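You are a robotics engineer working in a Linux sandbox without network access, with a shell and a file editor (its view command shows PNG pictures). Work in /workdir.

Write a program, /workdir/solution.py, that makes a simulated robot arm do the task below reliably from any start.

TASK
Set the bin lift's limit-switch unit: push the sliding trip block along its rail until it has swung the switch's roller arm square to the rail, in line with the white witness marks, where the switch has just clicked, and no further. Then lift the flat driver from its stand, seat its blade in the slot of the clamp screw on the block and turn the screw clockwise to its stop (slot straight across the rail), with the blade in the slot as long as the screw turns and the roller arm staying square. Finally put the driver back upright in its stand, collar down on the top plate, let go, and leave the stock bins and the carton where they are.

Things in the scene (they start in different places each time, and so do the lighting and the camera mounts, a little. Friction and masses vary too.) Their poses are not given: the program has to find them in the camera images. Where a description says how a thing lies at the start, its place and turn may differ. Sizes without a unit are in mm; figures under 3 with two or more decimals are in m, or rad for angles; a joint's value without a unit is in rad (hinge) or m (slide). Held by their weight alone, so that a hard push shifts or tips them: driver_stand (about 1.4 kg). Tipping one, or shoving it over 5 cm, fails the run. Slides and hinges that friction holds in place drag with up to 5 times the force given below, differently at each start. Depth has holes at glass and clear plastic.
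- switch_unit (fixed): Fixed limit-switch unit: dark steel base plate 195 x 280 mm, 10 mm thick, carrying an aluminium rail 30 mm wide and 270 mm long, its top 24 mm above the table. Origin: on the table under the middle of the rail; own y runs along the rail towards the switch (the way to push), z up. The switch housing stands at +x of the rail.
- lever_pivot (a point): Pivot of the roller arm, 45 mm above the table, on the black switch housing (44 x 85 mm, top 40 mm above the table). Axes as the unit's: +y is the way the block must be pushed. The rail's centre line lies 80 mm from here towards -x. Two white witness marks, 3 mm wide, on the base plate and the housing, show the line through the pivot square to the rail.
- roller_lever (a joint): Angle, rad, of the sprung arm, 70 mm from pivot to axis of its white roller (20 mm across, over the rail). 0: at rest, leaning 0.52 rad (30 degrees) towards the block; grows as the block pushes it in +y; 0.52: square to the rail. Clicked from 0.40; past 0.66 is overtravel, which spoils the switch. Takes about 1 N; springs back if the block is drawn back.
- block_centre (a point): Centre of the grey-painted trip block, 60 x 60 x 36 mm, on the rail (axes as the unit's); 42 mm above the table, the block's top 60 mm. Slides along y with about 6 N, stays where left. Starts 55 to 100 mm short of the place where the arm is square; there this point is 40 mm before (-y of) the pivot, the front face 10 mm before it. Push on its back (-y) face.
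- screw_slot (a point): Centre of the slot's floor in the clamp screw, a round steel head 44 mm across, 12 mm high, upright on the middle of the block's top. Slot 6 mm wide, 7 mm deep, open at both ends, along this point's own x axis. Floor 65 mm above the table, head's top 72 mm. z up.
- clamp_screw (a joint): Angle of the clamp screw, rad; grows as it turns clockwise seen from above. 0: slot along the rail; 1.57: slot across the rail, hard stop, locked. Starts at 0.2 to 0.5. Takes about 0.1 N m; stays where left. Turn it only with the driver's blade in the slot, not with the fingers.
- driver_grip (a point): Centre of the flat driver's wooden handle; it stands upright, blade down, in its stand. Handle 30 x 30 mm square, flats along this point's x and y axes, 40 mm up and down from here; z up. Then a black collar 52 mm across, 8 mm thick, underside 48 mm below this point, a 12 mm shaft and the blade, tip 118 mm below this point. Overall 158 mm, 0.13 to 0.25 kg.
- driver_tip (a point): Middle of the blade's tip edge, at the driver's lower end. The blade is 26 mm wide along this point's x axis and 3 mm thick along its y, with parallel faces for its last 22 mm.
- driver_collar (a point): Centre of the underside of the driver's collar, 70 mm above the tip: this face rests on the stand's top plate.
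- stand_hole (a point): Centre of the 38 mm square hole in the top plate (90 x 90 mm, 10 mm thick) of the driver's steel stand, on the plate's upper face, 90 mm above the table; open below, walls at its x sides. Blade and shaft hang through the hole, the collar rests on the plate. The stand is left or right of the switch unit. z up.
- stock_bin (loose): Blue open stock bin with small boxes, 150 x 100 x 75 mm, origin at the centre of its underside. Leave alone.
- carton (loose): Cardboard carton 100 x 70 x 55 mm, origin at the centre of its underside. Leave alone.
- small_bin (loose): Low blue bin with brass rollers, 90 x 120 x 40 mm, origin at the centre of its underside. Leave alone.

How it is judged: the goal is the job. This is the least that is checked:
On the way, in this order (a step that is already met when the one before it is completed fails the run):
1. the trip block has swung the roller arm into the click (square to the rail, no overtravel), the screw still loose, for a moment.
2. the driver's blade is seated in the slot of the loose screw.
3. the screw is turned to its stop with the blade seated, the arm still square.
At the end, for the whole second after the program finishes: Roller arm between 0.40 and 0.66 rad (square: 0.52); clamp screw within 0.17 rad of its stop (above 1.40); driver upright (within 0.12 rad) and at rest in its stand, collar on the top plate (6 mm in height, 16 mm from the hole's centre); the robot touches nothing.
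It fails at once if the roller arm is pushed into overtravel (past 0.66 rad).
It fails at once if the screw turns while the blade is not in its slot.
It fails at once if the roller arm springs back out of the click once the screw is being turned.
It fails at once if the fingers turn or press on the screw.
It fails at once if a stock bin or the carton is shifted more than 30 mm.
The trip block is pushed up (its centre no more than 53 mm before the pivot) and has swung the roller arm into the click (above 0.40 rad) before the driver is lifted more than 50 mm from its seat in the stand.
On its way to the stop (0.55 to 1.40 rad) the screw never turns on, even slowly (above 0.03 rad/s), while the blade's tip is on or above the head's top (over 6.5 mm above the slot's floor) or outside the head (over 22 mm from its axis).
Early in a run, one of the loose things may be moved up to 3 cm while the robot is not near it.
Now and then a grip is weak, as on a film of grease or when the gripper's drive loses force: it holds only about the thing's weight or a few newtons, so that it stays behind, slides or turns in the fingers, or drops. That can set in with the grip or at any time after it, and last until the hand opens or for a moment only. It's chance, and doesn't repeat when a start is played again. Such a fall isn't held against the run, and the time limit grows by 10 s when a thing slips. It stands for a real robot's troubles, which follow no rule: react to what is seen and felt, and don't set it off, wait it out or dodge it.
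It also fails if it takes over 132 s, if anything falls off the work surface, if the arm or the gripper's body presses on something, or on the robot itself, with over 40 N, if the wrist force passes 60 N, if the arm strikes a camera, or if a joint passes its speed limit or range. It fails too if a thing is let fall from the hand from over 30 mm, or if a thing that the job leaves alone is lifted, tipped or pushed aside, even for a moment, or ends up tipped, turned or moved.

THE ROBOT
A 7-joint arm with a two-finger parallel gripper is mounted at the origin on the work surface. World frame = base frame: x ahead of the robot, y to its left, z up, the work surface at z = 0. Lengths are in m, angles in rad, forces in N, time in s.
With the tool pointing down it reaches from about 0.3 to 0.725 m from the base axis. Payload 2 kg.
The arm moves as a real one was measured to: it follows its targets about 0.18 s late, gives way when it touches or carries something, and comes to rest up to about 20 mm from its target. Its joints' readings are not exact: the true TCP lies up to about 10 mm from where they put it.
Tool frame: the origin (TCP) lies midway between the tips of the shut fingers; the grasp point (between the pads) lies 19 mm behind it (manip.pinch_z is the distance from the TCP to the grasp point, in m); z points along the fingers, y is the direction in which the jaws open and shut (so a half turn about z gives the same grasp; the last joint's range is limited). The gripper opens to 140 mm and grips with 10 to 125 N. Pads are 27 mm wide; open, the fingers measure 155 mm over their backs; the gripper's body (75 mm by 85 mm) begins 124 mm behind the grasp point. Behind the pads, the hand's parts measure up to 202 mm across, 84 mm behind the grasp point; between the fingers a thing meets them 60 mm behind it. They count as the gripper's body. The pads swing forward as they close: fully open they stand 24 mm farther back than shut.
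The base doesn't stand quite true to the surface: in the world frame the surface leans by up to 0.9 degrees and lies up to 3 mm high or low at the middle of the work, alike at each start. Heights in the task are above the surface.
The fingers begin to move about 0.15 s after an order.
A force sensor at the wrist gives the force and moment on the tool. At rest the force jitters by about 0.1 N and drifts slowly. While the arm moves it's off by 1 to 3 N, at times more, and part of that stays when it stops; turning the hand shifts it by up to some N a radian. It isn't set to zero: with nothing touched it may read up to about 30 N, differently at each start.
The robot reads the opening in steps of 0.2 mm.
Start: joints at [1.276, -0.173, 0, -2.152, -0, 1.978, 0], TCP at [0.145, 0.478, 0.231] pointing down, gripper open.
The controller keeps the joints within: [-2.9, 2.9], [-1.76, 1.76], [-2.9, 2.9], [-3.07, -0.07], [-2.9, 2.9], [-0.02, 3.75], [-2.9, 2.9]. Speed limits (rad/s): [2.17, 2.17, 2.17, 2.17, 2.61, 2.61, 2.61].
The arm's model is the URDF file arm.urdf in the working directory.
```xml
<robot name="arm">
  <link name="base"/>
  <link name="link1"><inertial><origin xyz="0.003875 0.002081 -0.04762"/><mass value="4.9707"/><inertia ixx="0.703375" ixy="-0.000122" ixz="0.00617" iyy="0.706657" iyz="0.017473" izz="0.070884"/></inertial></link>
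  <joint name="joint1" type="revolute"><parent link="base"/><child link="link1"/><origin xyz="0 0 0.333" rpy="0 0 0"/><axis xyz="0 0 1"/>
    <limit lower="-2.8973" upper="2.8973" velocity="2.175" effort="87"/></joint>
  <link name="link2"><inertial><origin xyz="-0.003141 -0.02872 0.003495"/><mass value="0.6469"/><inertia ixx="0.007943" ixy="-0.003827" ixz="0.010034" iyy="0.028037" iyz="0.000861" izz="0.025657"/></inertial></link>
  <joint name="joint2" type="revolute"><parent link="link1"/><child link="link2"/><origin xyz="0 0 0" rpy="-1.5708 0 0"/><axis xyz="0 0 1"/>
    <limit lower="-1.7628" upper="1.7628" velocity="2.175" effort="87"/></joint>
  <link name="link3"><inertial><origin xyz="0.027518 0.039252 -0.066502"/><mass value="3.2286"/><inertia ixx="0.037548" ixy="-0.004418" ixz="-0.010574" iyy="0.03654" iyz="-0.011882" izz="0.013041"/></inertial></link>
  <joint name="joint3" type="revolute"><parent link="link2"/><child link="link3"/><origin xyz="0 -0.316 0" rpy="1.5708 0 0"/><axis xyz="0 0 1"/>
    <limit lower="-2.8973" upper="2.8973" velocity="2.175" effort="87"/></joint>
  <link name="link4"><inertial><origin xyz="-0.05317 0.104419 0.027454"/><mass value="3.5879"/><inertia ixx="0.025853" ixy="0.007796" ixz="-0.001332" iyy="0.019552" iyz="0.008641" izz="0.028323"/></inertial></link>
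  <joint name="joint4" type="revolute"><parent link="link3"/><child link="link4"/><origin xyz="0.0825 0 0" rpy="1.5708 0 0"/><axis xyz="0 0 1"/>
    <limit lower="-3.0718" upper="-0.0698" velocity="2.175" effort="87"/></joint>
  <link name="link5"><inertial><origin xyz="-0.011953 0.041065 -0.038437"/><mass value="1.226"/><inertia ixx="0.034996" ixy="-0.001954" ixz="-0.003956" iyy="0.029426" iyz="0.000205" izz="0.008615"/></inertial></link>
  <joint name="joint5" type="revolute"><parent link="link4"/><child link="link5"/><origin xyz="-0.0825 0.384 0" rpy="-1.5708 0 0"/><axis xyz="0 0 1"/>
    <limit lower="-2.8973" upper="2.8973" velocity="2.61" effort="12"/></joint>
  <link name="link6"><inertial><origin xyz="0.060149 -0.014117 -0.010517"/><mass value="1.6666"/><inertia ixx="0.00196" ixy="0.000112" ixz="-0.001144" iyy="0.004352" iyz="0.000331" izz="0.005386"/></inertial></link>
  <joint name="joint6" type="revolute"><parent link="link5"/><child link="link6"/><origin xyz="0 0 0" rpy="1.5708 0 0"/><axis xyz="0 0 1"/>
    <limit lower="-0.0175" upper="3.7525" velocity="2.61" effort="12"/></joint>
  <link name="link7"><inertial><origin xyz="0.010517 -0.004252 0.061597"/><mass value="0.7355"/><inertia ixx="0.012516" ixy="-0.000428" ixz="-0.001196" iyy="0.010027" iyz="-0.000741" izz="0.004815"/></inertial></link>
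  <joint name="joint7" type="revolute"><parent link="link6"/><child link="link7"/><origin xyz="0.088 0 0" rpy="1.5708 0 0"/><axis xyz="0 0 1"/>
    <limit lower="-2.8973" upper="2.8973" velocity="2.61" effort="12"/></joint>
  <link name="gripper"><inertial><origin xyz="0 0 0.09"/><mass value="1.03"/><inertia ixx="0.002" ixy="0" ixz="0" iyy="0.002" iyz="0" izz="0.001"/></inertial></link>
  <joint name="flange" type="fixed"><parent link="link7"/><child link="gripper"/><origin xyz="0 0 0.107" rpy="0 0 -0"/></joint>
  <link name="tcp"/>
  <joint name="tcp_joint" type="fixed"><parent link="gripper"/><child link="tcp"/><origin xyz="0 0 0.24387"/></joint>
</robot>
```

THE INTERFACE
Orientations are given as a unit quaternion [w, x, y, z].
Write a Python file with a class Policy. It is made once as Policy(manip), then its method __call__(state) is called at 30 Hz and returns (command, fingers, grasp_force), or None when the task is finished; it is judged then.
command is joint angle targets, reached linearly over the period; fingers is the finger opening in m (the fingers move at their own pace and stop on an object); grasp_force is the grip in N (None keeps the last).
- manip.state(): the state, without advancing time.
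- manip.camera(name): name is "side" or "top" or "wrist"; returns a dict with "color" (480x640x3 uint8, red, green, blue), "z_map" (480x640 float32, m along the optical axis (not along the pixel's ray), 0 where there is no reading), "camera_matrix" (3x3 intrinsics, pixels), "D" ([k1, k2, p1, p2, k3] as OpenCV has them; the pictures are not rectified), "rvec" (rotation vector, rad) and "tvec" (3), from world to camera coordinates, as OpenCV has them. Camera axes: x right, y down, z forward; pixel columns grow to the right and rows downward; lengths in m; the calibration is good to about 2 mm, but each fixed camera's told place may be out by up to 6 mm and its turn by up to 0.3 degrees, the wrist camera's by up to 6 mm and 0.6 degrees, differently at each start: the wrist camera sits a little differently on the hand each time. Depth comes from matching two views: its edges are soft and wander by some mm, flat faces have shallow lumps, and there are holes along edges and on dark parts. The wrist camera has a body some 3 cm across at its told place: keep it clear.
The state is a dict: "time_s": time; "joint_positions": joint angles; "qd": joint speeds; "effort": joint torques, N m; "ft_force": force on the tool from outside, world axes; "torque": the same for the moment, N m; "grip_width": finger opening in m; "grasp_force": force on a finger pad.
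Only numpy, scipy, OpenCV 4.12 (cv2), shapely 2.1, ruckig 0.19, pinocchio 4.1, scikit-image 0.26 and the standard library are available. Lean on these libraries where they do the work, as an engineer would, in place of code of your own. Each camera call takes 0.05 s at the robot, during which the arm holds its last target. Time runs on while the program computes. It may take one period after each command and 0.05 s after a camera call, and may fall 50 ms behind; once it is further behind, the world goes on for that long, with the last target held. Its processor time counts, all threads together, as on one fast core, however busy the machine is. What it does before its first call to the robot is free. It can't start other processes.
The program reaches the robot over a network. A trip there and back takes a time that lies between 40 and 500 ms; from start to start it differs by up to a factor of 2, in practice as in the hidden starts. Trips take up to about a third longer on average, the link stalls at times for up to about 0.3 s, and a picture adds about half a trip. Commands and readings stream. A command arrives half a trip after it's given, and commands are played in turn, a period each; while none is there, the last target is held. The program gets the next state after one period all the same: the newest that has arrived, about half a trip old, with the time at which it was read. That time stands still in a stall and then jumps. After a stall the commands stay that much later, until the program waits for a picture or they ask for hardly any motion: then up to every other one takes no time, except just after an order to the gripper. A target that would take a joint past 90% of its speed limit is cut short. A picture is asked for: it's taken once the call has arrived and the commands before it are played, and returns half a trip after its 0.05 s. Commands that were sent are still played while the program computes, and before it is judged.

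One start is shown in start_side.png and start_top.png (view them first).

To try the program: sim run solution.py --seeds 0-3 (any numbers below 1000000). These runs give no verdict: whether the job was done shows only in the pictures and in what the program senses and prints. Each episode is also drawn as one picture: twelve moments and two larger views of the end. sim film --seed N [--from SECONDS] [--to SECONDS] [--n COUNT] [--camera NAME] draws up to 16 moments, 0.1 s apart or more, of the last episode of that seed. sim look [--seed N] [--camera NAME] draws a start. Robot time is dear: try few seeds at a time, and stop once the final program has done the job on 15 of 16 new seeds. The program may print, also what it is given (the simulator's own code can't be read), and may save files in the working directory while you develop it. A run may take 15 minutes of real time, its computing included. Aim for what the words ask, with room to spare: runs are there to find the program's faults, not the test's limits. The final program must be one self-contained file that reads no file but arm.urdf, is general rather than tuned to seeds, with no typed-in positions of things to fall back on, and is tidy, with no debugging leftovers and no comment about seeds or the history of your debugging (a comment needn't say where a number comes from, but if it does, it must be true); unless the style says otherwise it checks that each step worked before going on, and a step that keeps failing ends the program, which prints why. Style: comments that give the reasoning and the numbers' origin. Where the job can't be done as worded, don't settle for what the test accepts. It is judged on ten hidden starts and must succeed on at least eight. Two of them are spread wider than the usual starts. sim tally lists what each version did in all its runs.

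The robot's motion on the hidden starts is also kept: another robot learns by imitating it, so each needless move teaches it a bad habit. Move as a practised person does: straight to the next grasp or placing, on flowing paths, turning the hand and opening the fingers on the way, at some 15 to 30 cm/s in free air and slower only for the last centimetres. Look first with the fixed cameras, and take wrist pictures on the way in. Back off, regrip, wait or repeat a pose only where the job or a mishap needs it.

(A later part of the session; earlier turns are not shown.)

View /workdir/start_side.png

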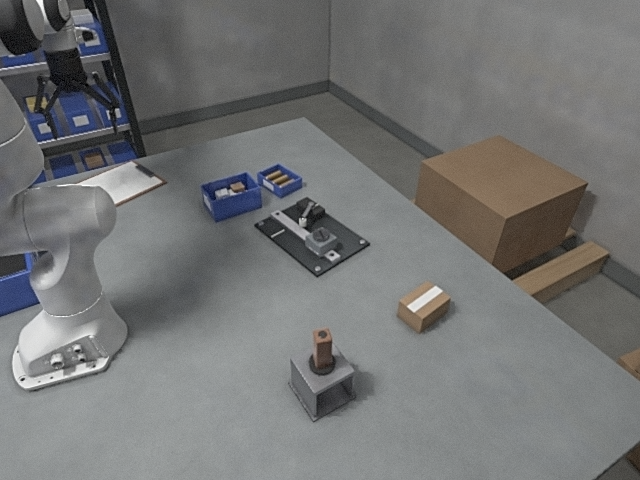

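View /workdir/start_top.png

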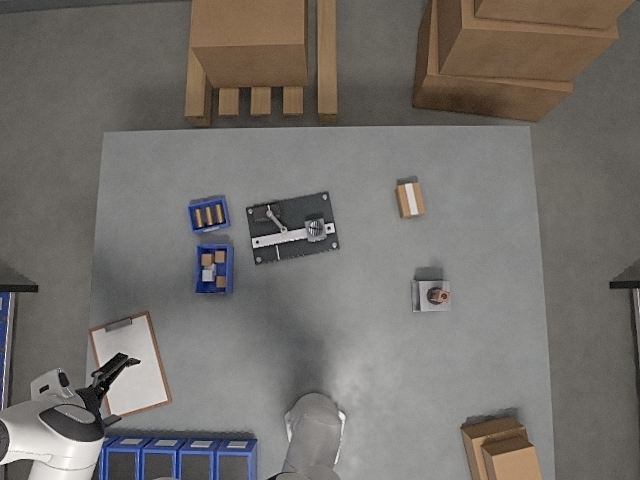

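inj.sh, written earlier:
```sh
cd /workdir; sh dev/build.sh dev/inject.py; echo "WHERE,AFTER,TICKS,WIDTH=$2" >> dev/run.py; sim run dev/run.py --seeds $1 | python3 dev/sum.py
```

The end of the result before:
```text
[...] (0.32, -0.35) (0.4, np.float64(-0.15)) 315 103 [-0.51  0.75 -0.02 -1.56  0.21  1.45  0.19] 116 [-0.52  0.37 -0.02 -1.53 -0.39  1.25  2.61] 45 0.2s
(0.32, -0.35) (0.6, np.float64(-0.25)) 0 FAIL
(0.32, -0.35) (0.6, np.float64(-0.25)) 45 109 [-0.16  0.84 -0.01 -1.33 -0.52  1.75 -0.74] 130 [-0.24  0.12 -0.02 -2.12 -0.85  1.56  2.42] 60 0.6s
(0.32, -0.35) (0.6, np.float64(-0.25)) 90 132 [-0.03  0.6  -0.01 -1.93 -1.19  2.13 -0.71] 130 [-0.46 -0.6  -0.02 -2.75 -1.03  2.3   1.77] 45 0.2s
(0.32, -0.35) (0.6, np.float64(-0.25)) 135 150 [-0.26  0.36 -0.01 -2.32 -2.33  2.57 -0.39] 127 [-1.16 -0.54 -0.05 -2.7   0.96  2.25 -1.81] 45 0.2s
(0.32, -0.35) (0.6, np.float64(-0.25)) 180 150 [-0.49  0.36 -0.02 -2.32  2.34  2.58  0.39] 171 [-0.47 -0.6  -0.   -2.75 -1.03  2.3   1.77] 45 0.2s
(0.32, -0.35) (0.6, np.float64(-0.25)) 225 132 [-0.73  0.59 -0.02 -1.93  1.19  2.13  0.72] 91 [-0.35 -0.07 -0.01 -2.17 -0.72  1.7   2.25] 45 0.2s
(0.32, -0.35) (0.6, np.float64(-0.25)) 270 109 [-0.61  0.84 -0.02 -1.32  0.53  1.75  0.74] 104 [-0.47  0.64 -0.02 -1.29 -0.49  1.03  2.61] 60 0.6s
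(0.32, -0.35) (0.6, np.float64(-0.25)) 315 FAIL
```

```bash
cd /workdir; sh dev/inj.sh 8 "['lock_screw','bring_tip_to'],26,10,.04"; grep -A60 "pick_up" dev/last.txt | head -32 | cut -c1-190; sh dev/inj.sh 11 "['put_in_stand','bring_tip_to'],22,2,.033"
```

```text
seed 8: ran (39.28 s, 0.88 s of it while the program computed) ["{'wrist_N': 8.44, 'joint_speed': 0.51}"] ['tag 0354 delay 0.62']
    looks 5.5:set_ 10.1:set_ 11.4:set_ 15.7:look 19.8:pick 22.0:brin 23.6:sear 25.7:reac 33.5:pick 37.7:put_
    lever ['0.515'] ['0.515 m1.00'] screw ['0.321'] ['0.321'] minmatch 0.87 tips []
    standing ['[-0.31 1.24 -0.14] [ 0.09 -0.4 -17.09] m0.96'] unit ['[574.77 118.54 0. ] [ 0. -0. -1.26]']
  !!     INJECT 20.7 ['run', 'lock_screw', 'bring_tip_to', 'carry', 'move']
  !!     Stopped: a pose that the job needs is out of the arm's range.
    19.8 pick_up err [-0.09  0.75  1.75] dq [ 0.9 -3.7  0.2 -0.6 -0.6 -2.4  4.3] qd 0.001 dtw [-0.    0.09] rise -4.4 w 29.0 f 77
          held tip [  2.43  -1.32 -99.14] [-0.   -0.99  0.  ] m0.92
    INJECT 20.7 ['run', 'lock_screw', 'bring_tip_to', 'carry', 'move']
    22.0 bring_tip_to err [ 0.37 -4.88  3.2 ] dq [-2.9 -5.9 -5.  -0.1 -1.5  1.9 -4. ] qd 0.100 dtw [ 0.   -0.04] rise -4.4 w 0.0 f 0
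    23.6 search err [0.1  1.78 0.47] dq [  1.   -0.5   1.1   0.9   1.6  -2.2 -11.3] qd 0.001 dtw [ 0.02 -0.03] rise -4.5 w 75.1 f 0
    25.7 reach_for_fallen_driver err [ 0.5  -0.9  -0.75] dq [-0.1  0.9  0.1 -1.2 -1.7  3.3 15.4] qd 0.001 dtw [0.05 0.22] rise -4.6 w 75.1 f 0
    33.5 pick_up err [-0.76 -1.1   1.06] dq [-3.  -4.1  0.3 -1.3  0.7  0.2 -5.9] qd 0.001 dtw [-0.38 -0.04] rise -3.9 w 26.9 f 78
          held tip [-70.17   0.02 -69.91] [34.15 34.1  85.28] m0.92
    37.7 put_in_stand err [ 0.98  0.76 -0.7 ] dq [-4.   2.4  2.9 -1.9 -4.1  7.3 12.2] qd 0.001 dtw [-0.93 -0.2 ] rise -5.9 w 26.9 f 78
          held tip [-70.68   0.02 -69.66] [34.28 34.24 85.24] m0.92
          stand [ 417.99 -439.42   90.  ] [ 0.   -0.   -3.57] tip-in-stand [ -2.25 -13.24  37.04] [-0.26  0.42 43.56]
    Stopped: a pose that the job needs is out of the arm's range.
    tag 0354 delay 0.62
seed 8 drawn, picture: /workdir/pics/film_33_8.png
1 run
seed 11: ran (44.4 s, 0.52 s of it while the program computed) ["{'wrist_N': 11.24, 'joint_speed': 0.62}"] ['tag 1651 delay 0.43']
    looks 5.4:set_ 9.7:set_ 13.5:look 16.4:pick 19.4:look 23.0:pick 26.3:lock 29.4:lock 34.6:lock 36.5:brin 39.1:put_ 42.9:look
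    lever ['0.497'] ['0.498 m1.00'] screw ['0.273'] ['1.553'] minmatch 0.86 tips ['-2.82 3.26 15.35', '-0.13 -0.54 0.4 ', ' 1.8 -1.35 17.67']
    standing ['[-0.34 -1.11 0.21] [-0.05 -0.64 8.73] m0.85', '[-0.1 0.11 0.55] [ 0.01 -0.54 -2.08] m0.91', '[-2.55 -0.1 0.29] [-0.07 -0.61 -2.97] m0.89'] unit ['[487.69 -90.15 0. ] [ 0. -0. -20.35]']
  !!     INJECT 35.3 ['run', 'put_in_stand', 'bring_tip_to', 'carry', 'move']
```

```bash
cd /workdir; grep -A4 -E "pick_up|bring_tip_to err" dev/last.txt | cut -c1-190; python3 dev/show.py 1651 13 24; cp pics/b.png pics/c.png; python3 dev/show.py 0354 19 40
```

View /workdir/pics/a.png

View /workdir/pics/c.png

```text
    16.4 pick_up err [1.13 0.69 1.59] dq [ 1.6 -2.6 -0.4  0.7  1.9 -2.2 -0.3] qd 0.004 dtw [-0.09 -0.1 ] rise -5.3 w 29.8 f 10
          held tip [   1.32   -1.03 -102.96] [ 0.   -0.38 -0.  ] m0.81
    19.4 look_into_stand err [-1.17  2.13  0.65] dq [ 1.4 -2.6 -0.6 -0.7  0.1 -5.7  4.3] qd 0.001 dtw [0.14 0.04] rise -0.8 w 75.1 f 0
          stand [ 384.74 -442.32   90.  ] [  0.   -0.  -12.9] 
          STANDING [-0.1   0.11  0.55] [ 0.01 -0.54 -2.08] m0.91
    23.0 pick_up err [-0.46  1.41 -0.54] dq [ 1.  -0.  -0.1 -0.7  0.2 -2.2  2.9] qd 0.002 dtw [-0.02  0.03] rise -0.9 w 29.2 f 78
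          held tip [  3.6   -1.09 -97.81] [ 0.  -1.2  0. ] m0.86
    26.3 lock_screw err [-0.16  0.41 -2.34] dq [ 0.1  3.4  0.6 -2.3  0.   4.4  2. ] qd 0.001 dtw [0.38 0.14] rise -0.1 w 29.2 f 78
          held tip [  2.06  -0.74 -97.97] [-0.   -0.56 -0.  ] m0.75
          unit [490.48 -89.67   0.  ] [  0.    -0.   -20.27] blk 18.35 screw 0.246 m0.95
--
    36.5 bring_tip_to err [ 0.02  0.27 -0.42] dq [ -3.7   3.6   2.8   3.5   2.3  -2.7 -13.3] qd 0.075 dtw [-0.03 -0.01] rise -0.1 w 27.7 f 80
          held tip [   2.69   -0.77 -123.2 ] [ 0.   -0.88 -0.  ] m0.94
    39.1 put_in_stand err [ 0.26 -0.66 -0.8 ] dq [-1.6  4.1  1.1  3.4  0.1 -0.6 -1.1] qd 0.002 dtw [0.07 0.07] rise -1.0 w 27.7 f 80
          held tip [   3.96   -0.64 -123.06] [ 0.   -1.38 -0.  ] m0.90
          stand [ 384.23 -441.68   90.  ] [  0.    -0.   -13.63] tip-in-stand [ 2.25 -0.7  38.44] [ 0.15 -0.43  0.76]
```

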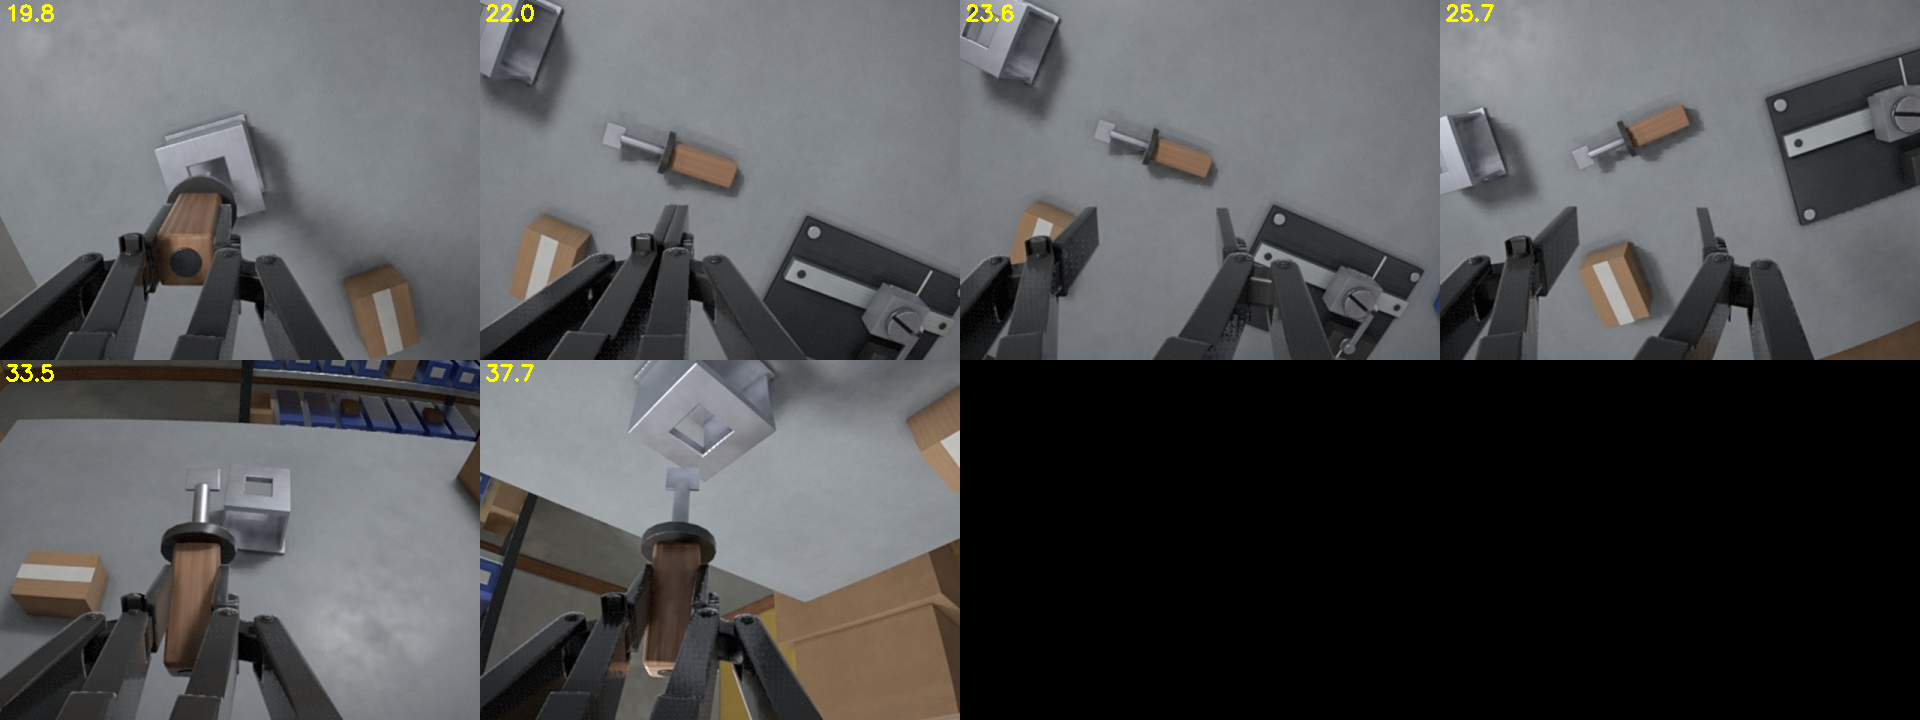

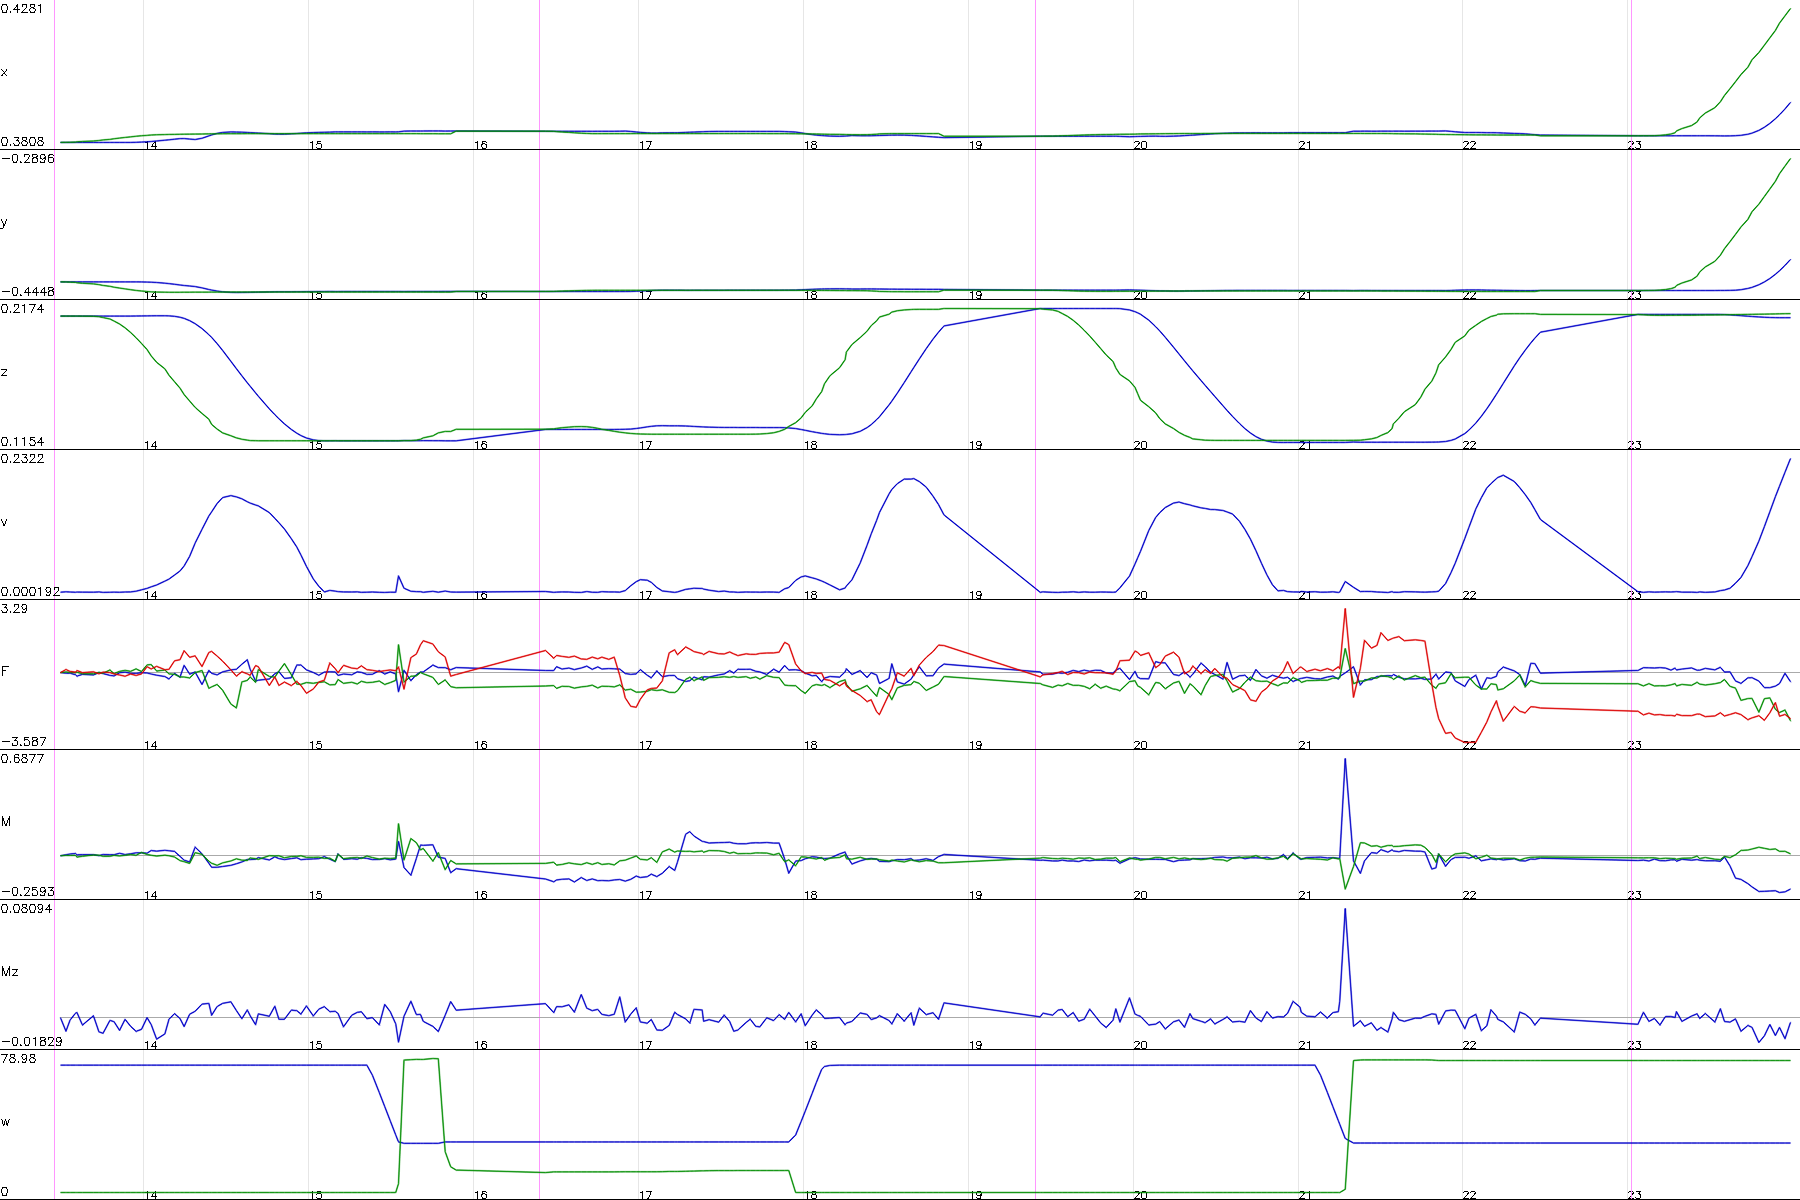

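```bash
cd /workdir; cat > dev/t10.py <<'E'
import sys,pickle,time; sys.path[:0]=['dev','.']
from solution import *
np.set_printoptions(suppress=True,precision=2,linewidth=180); A=Arm()
for tag in('1651','0354'):
    log,pics=pickle.load(open('data/r%s.pkl'%tag,'rb'))
    for p in pics[2:]:
        q=p['state']['joint_positions']; v=View('wrist',p); print('%.1f'%p['state']['time_s'],(inverse(A.pose(q))@v.pose)[:3,3]*1e3,q,(p['hand']-A.pose(q))[2,3]*1e3)
A.reference=q; H=A.pose(q); goal=shifted(H,(0,.013,-.11)); path=A.plan([Leg(shifted(H,(0,.013,0)),.05,.002),Leg(goal,.12)],q); print(len(path),path[::10],A.pose(path[-1])-goal)
E
python3 dev/t10.py
```

```text
5.4 [ -79.1   -23.35 -224.39] [-0.4  -0.14 -0.01 -2.35  0.01  2.2   1.52] 1.669877880492887
9.7 [ -78.83  -23.36 -224.37] [-0.21  0.05 -0.01 -2.45 -0.04  2.53  1.74] 0.8177925636984884
13.5 [ -79.08  -23.38 -224.38] [-0.83  0.04 -0.02 -1.96 -0.    2.03 -0.61] 2.6519399160154777
16.4 [ -79.14  -23.45 -219.96] [-0.84  0.16 -0.02 -2.03  0.    2.21 -0.77] -1.7202909751425493
19.4 [ -79.11  -23.34 -224.38] [-0.84  0.08 -0.02 -1.9   0.    1.99 -0.77] 2.765477010450601
23.0 [ -79.1   -23.35 -224.38] [-0.84  0.08 -0.02 -1.9  -0.    2.   -0.73] 2.6627003190768384
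26.3 [ -79.12  -23.34 -224.38] [-0.13 -0.15 -0.01 -2.27 -0.03  2.13 -1.07] 0.433050807693125
29.4 [ -79.1   -23.31 -224.45] [-0.13 -0.13 -0.01 -2.3  -0.02  2.18 -1.09] 0.5953175768994567
34.6 [ -79.1   -23.34 -224.38] [-0.13 -0.15 -0.   -2.27 -0.02  2.14  0.26] 0.3673670963192932
36.5 [ -79.97  -22.36 -224.63] [-0.48 -0.17 -0.01 -2.17 -0.02  2.01 -0.18] 1.820355855958855
39.1 [ -79.11  -23.34 -224.38] [-0.84  0.07 -0.01 -1.82 -0.02  1.9  -0.62] 2.634025759690406
42.9 [ -78.75  -23.07 -225.52] [-0.84  0.07 -0.01 -1.92 -0.01  2.01 -0.62] 3.8657896038991058
5.5 [ -79.1   -23.35 -224.39] [-0.    0.1  -0.01 -2.05  0.    2.15  1.56] -4.659596432339236
10.1 [ -78.72  -23.36 -224.36] [ 0.18  0.26 -0.   -2.13 -0.05  2.42  1.79] -5.2215907786821445
11.4 [ -78.8   -23.37 -224.37] [ 0.19  0.26 -0.   -2.13 -0.05  2.42  1.8 ] -5.2440411422707
15.7 [ -78.7   -23.71 -224.38] [-0.8   0.14 -0.02 -1.82 -0.    1.98 -0.77] -2.0628637473318614
19.8 [ -79.11  -23.35 -224.37] [-0.81  0.15 -0.02 -1.79 -0.    1.97 -0.47] -2.092192608926513
22.0 [ -75.08  -26.9  -224.5 ] [-0.33 -0.14 -0.02 -2.14 -0.02  2.03 -0.71] -3.618881675770319
23.6 [ -79.1   -23.34 -224.38] [-0.33 -0.16 -0.01 -2.01 -0.02  1.87 -0.72] -3.711042481472193
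25.7 [ -79.11  -23.3  -224.38] [-0.33 -0.05 -0.01 -1.88 -0.01  1.86  0.02] -4.015135621698251
33.5 [ -79.12  -23.34 -224.37] [ 0.17 -0.08 -0.01 -2.3  -0.96  1.84 -0.97] -3.104061659287921
37.7 [ -79.1   -23.34 -224.38] [-0.92 -0.25 -0.01 -2.68 -0.57  3.22  0.53] -3.577338321102075
129 [[-0.92 -0.25 -0.01 -2.68 -0.57  3.22  0.53]
 [-0.92 -0.26 -0.01 -2.68 -0.58  3.22  0.54]
 [-0.92 -0.26 -0.01 -2.69 -0.62  3.22  0.58]
 [-0.93 -0.27 -0.01 -2.69 -0.66  3.22  0.62]
 [-0.93 -0.28 -0.01 -2.69 -0.69  3.22  0.65]
 [-0.95 -0.26 -0.   -2.68 -0.81  3.23  0.75]
 [-1.02 -0.21  0.01 -2.6  -1.27  3.25  1.18]
 [-1.03 -0.14  0.01 -2.47 -1.87  3.25  1.77]
 [-0.98 -0.09  0.01 -2.38 -2.28  3.24  2.22]
 [-0.93 -0.05  0.01 -2.35 -2.54  3.21  2.51]
 [-0.89 -0.02  0.01 -2.34 -2.7   3.17  2.69]
 [-0.87  0.01  0.01 -2.34 -2.79  3.14  2.8 ]
 [-0.86  0.03  0.01 -2.35 -2.82  3.12  2.83]] [[ 0.  0.  0.  0.]
 [ 0. -0.  0.  0.]
 [ 0. -0.  0.  0.]
 [ 0.  0.  0.  0.]]
```

```bash
cd /workdir; python3 - <<'E'
import sys; sys.path.insert(0,'/workdir/dev'); from ed import edit
s=open('/workdir/dev/p4_job.py').read()
edit('p4_job.py',s[s.index('        if self.mount is None:'):s.index('        if free:\n')],'''        told = inverse(self.arm.nominal(self.joints)) @ view.pose
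        if self.mount is None:
            self.told_mount = view.pose = told
            self.mount = shifted(told, -finger_offset(view))
            # A picture takes a trip and a half plus 0.05 s; the arm adds about 0.1 s to a trip.
            self.delay = (self.state["time_s"] - asked - 0.05) / 1.5 + 0.1
        earlier = told @ inverse(self.told_mount)  # the picture is a little older than the state
        view.pose = self.hand @ earlier @ self.mount
        view.pose = view.levelling(self.hand[:3, 3]) @ view.pose
        self.arm.trim(self.joints, view.pose @ inverse(earlier @ self.mount))
        if calibrate and len(self.tilts) < 2:
            self.calibrate_tilt()
            self.arm.trim(self.joints, view.pose @ inverse(earlier @ self.mount))
''',
'self.mount = None  # the wrist camera in the hand\'s frame','self.told_mount = self.mount = None  # the wrist camera in the hand\'s frame: as told, and as calibrated',
'''        driver = None if self.hand_empty() else held_driver(view, self.hand, self.hand @ self.in_hand)
        if driver is None and self.hand_empty():
            raise Dropped
''','''        if self.hand_empty():
            raise Dropped
        hand = view.pose @ inverse(self.mount)
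        driver = held_driver(view, hand, hand @ self.in_hand)
        if driver is None and self.state["grasp_force"] < 1:  # gone, and the fingers are still closing
            raise Dropped
''','before, self.in_hand = self.in_hand, inverse(self.hand) @ driver','before, self.in_hand = self.in_hand, inverse(hand) @ driver',
'''                way = self.arm.plan(onward, path[-1])
''','',
'''                if self.arm.feasible(np.vstack([way, self.arm.solve(down, way[-1])]), down):
''','''                way = self.arm.plan(onward + [Leg(down)], path[-1])
                # With its sixth joint near pi the wrist is straight, and small corrections would spin it.
                if self.arm.feasible(way, down, margin=0.2) and way[-20:, 5].max() < 2.8:
''')
edit('p3_arm.py','''    def pose(self, joints):
        pin.framesForwardKinematics(self.model, self.data, joints)
        pose = self.base @ self.data.oMf[self.model.getFrameId("tcp")].homogeneous
''','''    def nominal(self, joints):
        """The hand in the base's frame, by the readings alone."""
        pin.framesForwardKinematics(self.model, self.data, joints)
        return self.data.oMf[self.model.getFrameId("tcp")].homogeneous

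    def pose(self, joints):
        """The hand in the table's frame."""
        pose = self.base @ self.nominal(joints)
''','def feasible(self, path, goal):','def feasible(self, path, goal, margin=0.05):','lowerPositionLimit + 0.05','lowerPositionLimit + margin','upperPositionLimit - 0.05','upperPositionLimit - margin')
E
sh dev/inj.sh 8 "['lock_screw','bring_tip_to'],26,10,.04"; sh dev/inj.sh 10 "['put_in_stand','bring_tip_to'],32,10,.04"
```

```text
seed 8: ran (75.62 s, 1.4 s of it while the program computed) ["{'wrist_N': 9.68, 'joint_speed': 0.76}"] ['tag 0354 delay 0.61']
    looks 5.5:set_ 10.1:set_ 11.4:set_ 15.7:look 19.8:pick 21.9:brin 23.5:sear 25.6:reac 33.7:pick 37.5:put_ 45.0:look 48.7:pick 50.9:brin 54.5:lock 57.6:lock 60.2:regr 60.8:lock 65.9:lock 70.1:put_ 74.0:look
    lever ['0.516'] ['0.519 m1.00'] screw ['0.321'] ['1.545'] minmatch 0.86 tips [' 0.01 2.11 15.08', '-0.37 -0.34 -0.23', ' 0.43 -1.55 -0.25', ' 1.61 -0.6 18.02']
    standing ['[-0.35 1.88 -0.12] [ 0.12 -0.36 -17.06] m0.96', '[ 1.56 -1.63 -0.24] [-0. 0.04 -0.52] m0.84', '[-2.33 -1.05 -0.17] [ 0.05 -0.46 -1.28] m0.91'] unit ['[574.91 118.75 0. ] [ 0. -0. -1.27]']
  !!     INJECT 20.6 ['run', 'lock_screw', 'bring_tip_to', 'carry', 'move']
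seed 10: ran (67.68 s, 1.32 s of it while the program computed) ["{'wrist_N': 8.73, 'joint_speed': 0.63}"] ['tag 5568 delay 0.37']
    looks 5.4:set_ 9.8:set_ 14.3:look 17.4:pick 20.3:put_ 23.4:put_ 26.3:put_ 27.6:look 31.2:pick 35.1:lock 38.4:lock 43.6:lock 45.8:brin 47.2:sear 49.2:reac 56.2:pick 59.6:put_ 66.1:look
    lever ['0.506'] ['0.509 m1.00'] screw ['0.283'] ['1.541'] minmatch 0.83 tips ['-3.54 2.47 11.92', ' 1.37 -0.73 -0.46', ' 1.61 -0.49 16.11']
    standing ['[ 1.88 1.22 -0.19] [ -0.13 -0.74 -17.75] m0.87', '[ 2.23 -2.83 -0.22] [-0.17 -0.64 -0.1 ] m0.88', '[ 2.04 -1.69 -0.29] [-0.32 -0.34 -0.47] m0.82'] unit ['[518.51 -95.67 0. ] [ 0. -0. -39.54]']
  !!     INJECT 44.7 ['run', 'put_in_stand', 'bring_tip_to', 'carry', 'move']
```

```bash
cd /workdir; grep -A14 -E "17.4 pick_up" dev/last.txt | cut -c1-190;  grep -A16 "50.9 brin" dev/all.txt | cut -c1-190; python3 dev/show.py 0354 47 67; cp pics/b.png pics/c.png; python3 dev/show.py 5568 14 28
```

View /workdir/pics/b.png

View /workdir/pics/c.png

```text
    17.4 pick_up err [ 0.32 -0.77  3.02] dq [-1.2 -4.2  0.1  2.3  0.  -6.5  2.1] qd 0.027 dtw [-0.15 -0.1 ] rise 1.6 w 29.4 f 21
          held tip [  -0.96   -0.93 -118.82] [-0.   -0.37 -0.  ] m0.74
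    20.3 put_in_stand err [-0.09 -1.16  1.4 ] dq [-1.1 -3.7 -0.1 -1.2  0.1 -2.8  0.1] qd 0.001 dtw [0.02 0.01] rise 1.4 w 29.2 f 21
          held tip [   1.2    -1.03 -133.12] [-0.   -0.97 -0.  ] m0.74
          stand [403.01 458.59  90.  ] [ 0.    0.   12.16] tip-in-stand [  3.01  -1.3  -70.23] [  0.09  -0.67 -17.97]
    23.4 put_in_stand err [-0.2  -0.79  0.52] dq [-0.5 -1.9 -0.  -1.1 -0.1 -1.4  0.1] qd 0.002 dtw [0.04 0.01] rise 1.4 w 28.8 f 21
          held tip [   2.95   -1.1  -146.96] [-0.   -1.52 -0.  ] m0.79
          stand [403.07 458.14  90.  ] [ 0.    0.   11.46] tip-in-stand [  2.86  -0.66 -70.16] [  0.11  -0.69 -17.38]
    26.3 put_in_stand err [0.97 0.64 3.27] dq [-0.5 -4.  -0.   2.3 -0.  -2.6  0. ] qd 0.009 dtw [ 0.02 -0.02] rise 1.4 w 0.0 f 0
    27.6 look_into_stand err [-1.33 -1.82 -0.59] dq [ 1.3 -1.8 -0.  -3.1 -2.4 -2.3  3.2] qd 0.002 dtw [0.03 0.01] rise 1.2 w 75.1 f 0
          stand [402.71 458.68  90.  ] [ 0.    0.   12.37] 
          STANDING [ 2.23 -2.83 -0.22] [-0.17 -0.64 -0.1 ] m0.88
    31.2 pick_up err [-0.34 -0.95 -0.34] dq [-0.3  0.1  0.  -0.2 -0.5 -1.8  0.1] qd 0.001 dtw [0.   0.02] rise 1.1 w 29.2 f 78
          held tip [  0.04  -0.66 -97.27] [-0.   -0.66 -0.  ] m0.71
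    35.1 lock_screw err [ 0.28  0.2  -2.96] dq [-0.6  4.9 -0.6 -1.7  2.5  5.7 -0.9] qd 0.002 dtw [-0.33  0.5 ] rise -1.1 w 29.2 f 78
    50.9 bring_tip_to err [-0.72 -2.95 -0.35] dq [ -2.4  -3.3  -3.9  -5.7   0.4   6.7 -11.2] qd 0.057 dtw [-0.21 -0.1 ] rise -4.4 w 28.6 f 81
          held tip [  -0.64   -0.96 -104.58] [ 0.   -0.01 -0.  ] m0.99
    54.5 lock_screw err [-0.25  0.39 -1.43] dq [-1.2 -0.6 -0.1 -4.8  3.4  5.3 -3. ] qd 0.001 dtw [ 0.21 -0.13] rise -4.9 w 28.6 f 81
          held tip [  -0.24   -0.92 -104.59] [-0.   -0.13 -0.  ] m0.81
          unit [576.89 119.55   0.  ] [ 0.   -0.   -1.28] blk 19.52 screw 0.308 m0.94
          TIP-in-slot [ 0.01  2.11 15.08] [ 0.05 -0.55 -0.73]
          LEVER 0.513 m0.00
    57.6 lock_screw err [ 0.11 -0.32  0.55] dq [-1.8 -1.9  0.1 -1.3  1.9  0.6 -1.8] qd 0.001 dtw [-0.04 -0.02] rise -4.7 w 28.6 f 82
          held tip [  -0.18   -0.9  -104.58] [-0.   -0.14 -0.  ] m0.83
          unit [576.82 119.72   0.  ] [ 0.   -0.   -1.23] blk 19.51 screw 0.312 m0.97
          TIP-in-slot [-0.37 -0.34 -0.23] [-0.04 -0.11  0.15]
          LEVER 0.513 m0.00
    60.2 regrip_in_slot err [ 0.32 -0.05 -0.38] dq [-2.6 -1.   0.3 -2.8  3.7  3.6 -3.2] qd 0.001 dtw [ 0.01 -0.01] rise -4.7 w 29.0 f 78
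          held tip [  0.7   -0.89 -98.78] [ 0.   -0.63 -0.  ] m0.77
    60.8 lock_screw err [ 0.31 -0.05 -0.39] dq [-2.6 -1.   0.3 -2.8  3.7  3.6 -3.2] qd 0.003 dtw [ 0.   -0.01] rise -4.7 w 29.0 f 78
          held tip [  0.7   -0.91 -98.79] [-0.   -0.63 -0.  ] m0.76
          unit [576.83 119.81   0.  ] [ 0.   -0.   -1.22] blk 19.40 screw 0.314 m0.95
```

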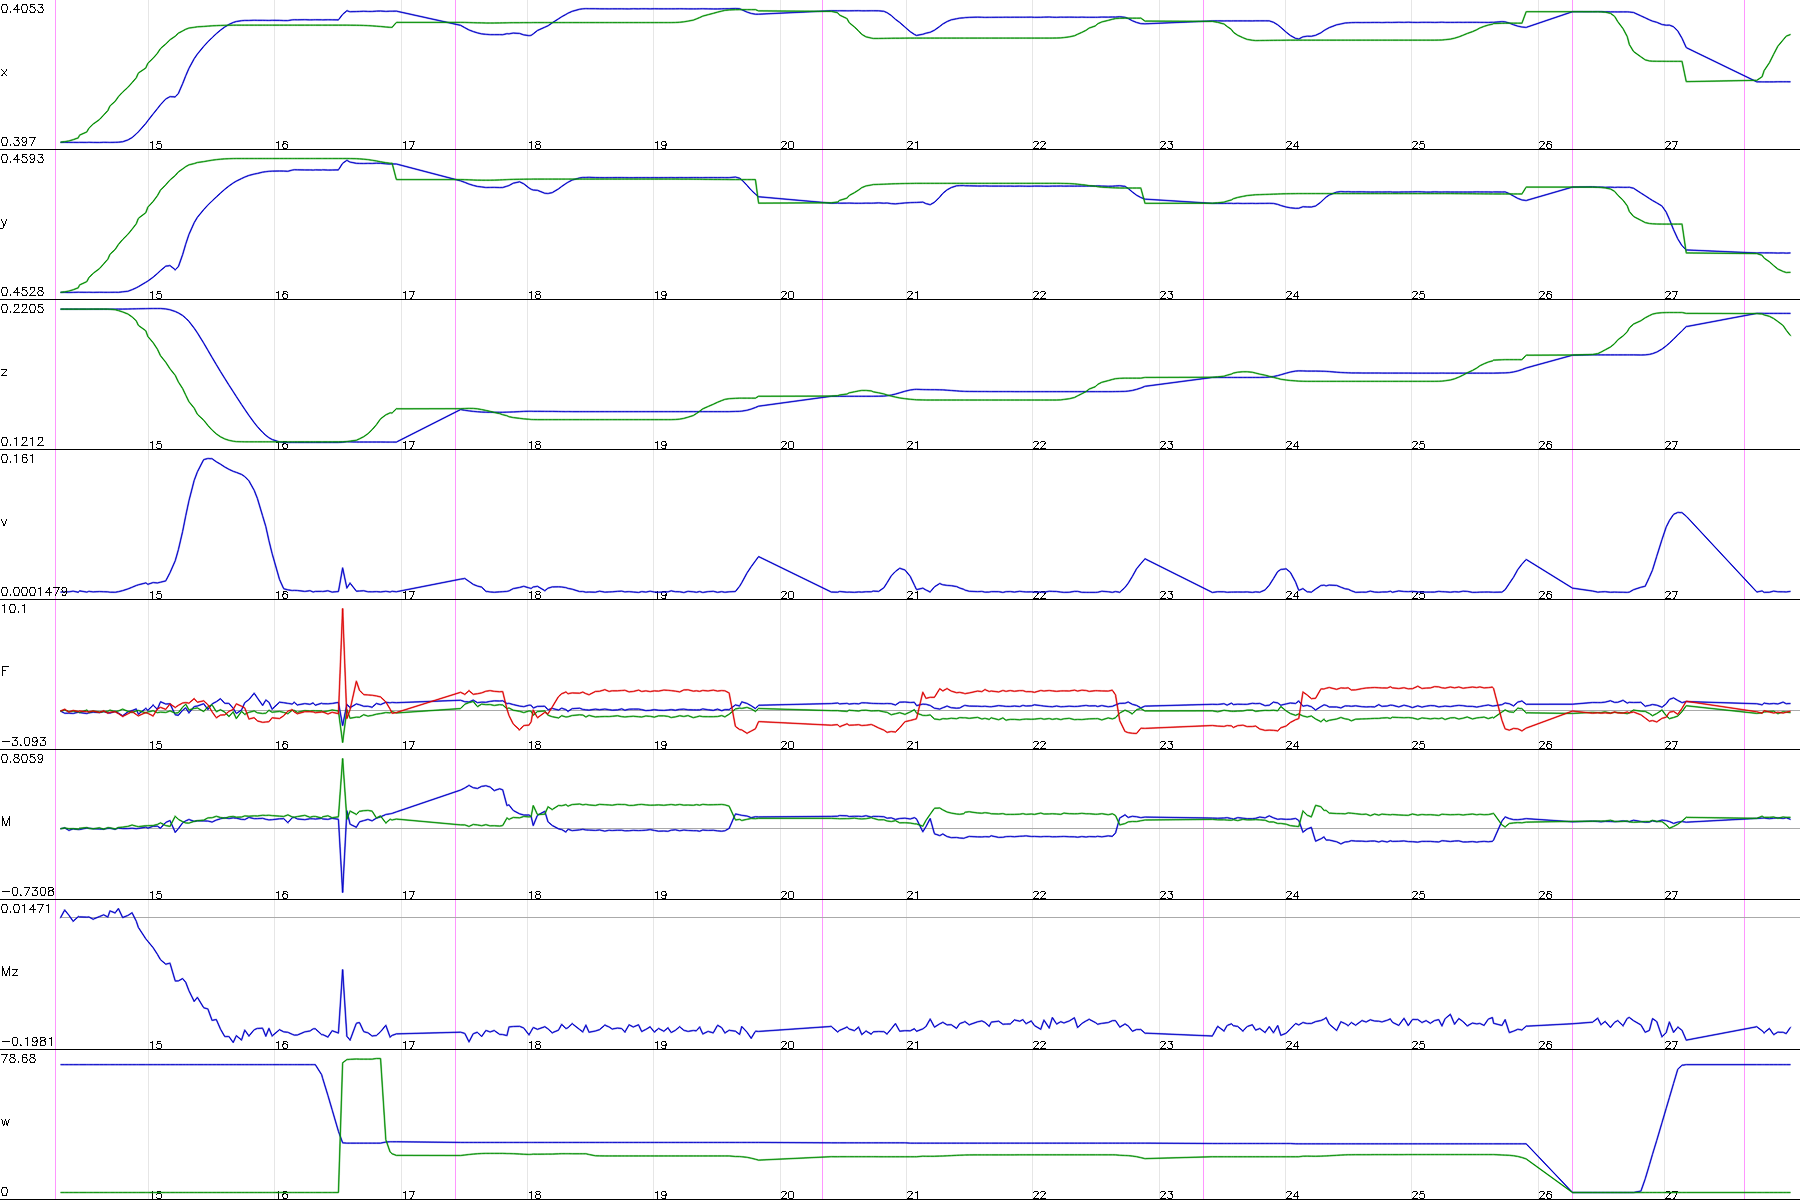

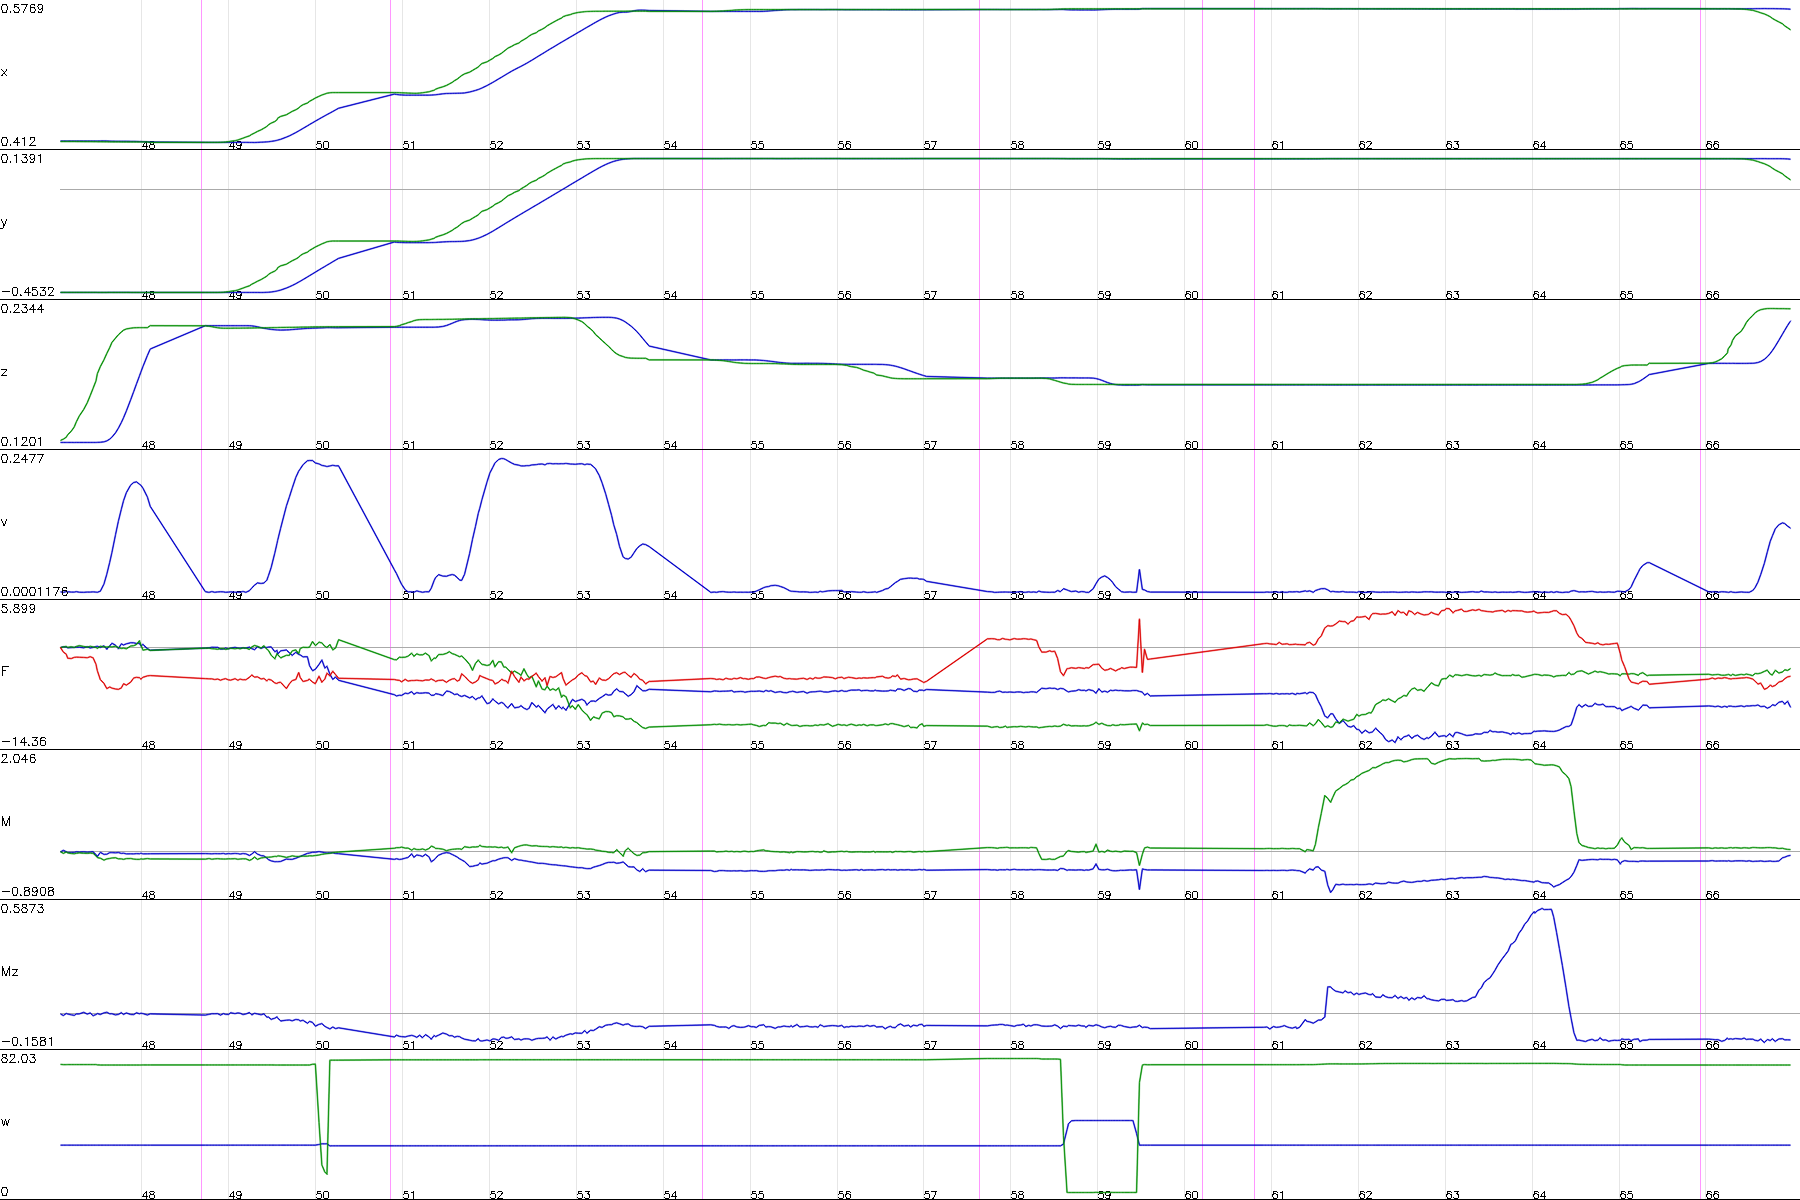

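```bash
cd /workdir; cat > dev/t11.py <<'E'
import sys,pickle,glob; sys.path[:0]=['dev','.']
from solution import *
np.set_printoptions(suppress=True,precision=1,linewidth=180); R=[]
for fn in sorted(glob.glob('data/r[0-9]*.pkl')):
    log,pics=pickle.load(open(fn,'rb')); a,b=pics[2:4]; A=Arm()
    tl=[pin.log3(View(p['name'],p).levelling(.5*X)[:3,:3]) for p in pics[:2]]; A.base=frame(.5*X,np.mean(tl,0))@frame(-.5*X); A.trim(a['state']['joint_positions'],a['hand'])
    U,b0=b['unit'][:2]; b1=pics[4]['unit'][1]
    fr=lambda q:transform(inverse(U)@A.pose(q),np.array([(-13.5,0,0),(-13.5,0,-20)])*MM)[:,1].max()
    c=fr(b['state']['joint_positions'])-(b1-.03); L=log[a['i']:b['i']]
    F=np.array([(a['state']['ft_force']-l['ft_force'])@U[:3,1] for l in L]); x=np.array([fr(l['joint_positions'])-(b0-.03) for l in L]); i=np.argmax(F>4)
    print(fn[6:10],'yaw %4.0f short %.1f c %.1f'%(np.degrees(heading(U)-bearing(U)),20-b1*1e3,c*1e3),'x',x[i-1:i+4]*1e3,'F',F[i-1:i+4],'drag %.1f'%F[-5:].mean()); R.append([c,*(c-x[i:i+4]),c-x[np.argmax(F>5.5)]])
print(np.mean(R,0)*1e3,np.std(R,0)*1e3)
E
python3 dev/t11.py
```

```text
0078 yaw   15 short 0.7 c 2.7 x [-1.8  1.7  2.1  2.3  2.4] F [-0.5  4.7  4.   4.5  5.1] drag 6.7
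0354 yaw  -13 short 5.4 c 3.8 x [1.1 2.8 3.1 3.2 3.2] F [0.1 4.2 4.7 4.6 4.9] drag 6.8
0994 yaw    5 short 6.1 c 2.7 x [-0.9  1.7  1.8  1.9  1.9] F [0.3 4.8 4.4 5.2 5.6] drag 7.2
1257 yaw   21 short 2.0 c 2.5 x [0.1 1.5 1.6 1.7 1.8] F [0.2 4.6 5.7 6.2 6.2] drag 7.1
1646 yaw   -6 short 2.5 c 2.3 x [-1.3  2.   2.4  2.5  2.6] F [0.2 4.3 4.7 5.3 6.1] drag 6.9
1651 yaw  -10 short 1.7 c 3.9 x [0.8 3.  3.4 3.5 3.5] F [-0.7  4.9  4.9  5.3  6.1] drag 7.1
1679 yaw  -31 short 1.1 c 2.9 x [0.3 2.4 2.8 2.9 3. ] F [0.  5.  5.3 5.9 6.2] drag 7.2
1903 yaw   -2 short 3.9 c 3.6 x [0.5 2.5 3.4 3.8 3.9] F [0.2 5.7 5.2 5.8 5.9] drag 7.3
2818 yaw  -32 short -2.5 c 3.3 x [1.1 6.5 7.6 8.5 9.9] F [-0.2  7.4  7.1  6.8  6.4] drag 7.1
4130 yaw    4 short 3.1 c 2.9 x [0.8 2.2 2.3 2.4 2.6] F [0.4 5.  5.1 5.7 6.1] drag 7.1
4324 yaw   -4 short 4.0 c 3.7 x [1.3 3.2 3.8 4.1 4.4] F [0.5 4.4 5.6 6.1 6.4] drag 7.1
5208 yaw   -7 short 1.5 c 2.6 x [1.7 1.9 2.  2.1 2.2] F [3.  4.5 5.1 5.6 6.1] drag 7.0
5568 yaw  -29 short 0.3 c 2.9 x [0.7 2.3 3.4 3.7 4.3] F [0.4 5.4 5.6 5.6 5.3] drag 7.3
5989 yaw   13 short 4.1 c 2.4 x [-2.4  1.6  2.3  2.5  2.6] F [0.3 5.8 4.5 4.4 5.4] drag 6.8
6911 yaw    5 short 0.7 c 2.9 x [-2.8  1.8  2.6  3.   3.2] F [-0.1  5.7  4.8  5.3  5.6] drag 6.3
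7012 yaw  -14 short 2.2 c 2.7 x [0.7 2.3 2.6 2.7 2.8] F [0.1 5.2 5.2 5.6 6. ] drag 7.0
8036 yaw  -13 short 1.5 c 3.0 x [0.4 2.1 3.3 3.8 4.1] F [0.2 4.4 5.3 6.  6.4] drag 6.9
8280 yaw   20 short 2.4 c 2.5 x [-0.1  1.5  1.9  2.1  2.2] F [0.1 5.4 4.3 5.1 5.4] drag 7.1
8983 yaw   29 short 1.4 c 2.6 x [0.3 1.7 2.1 2.2 2.3] F [-0.3  5.   5.3  5.8  6. ] drag 7.1
9697 yaw  -19 short -0.1 c 2.9 x [2.  2.5 2.5 2.6 2.7] F [3.4 4.9 4.8 5.5 5.9] drag 6.4
[ 2.9  0.6  0.1 -0.1 -0.3  0.1] [0.5 0.9 1.1 1.2 1.5 0.9]
```

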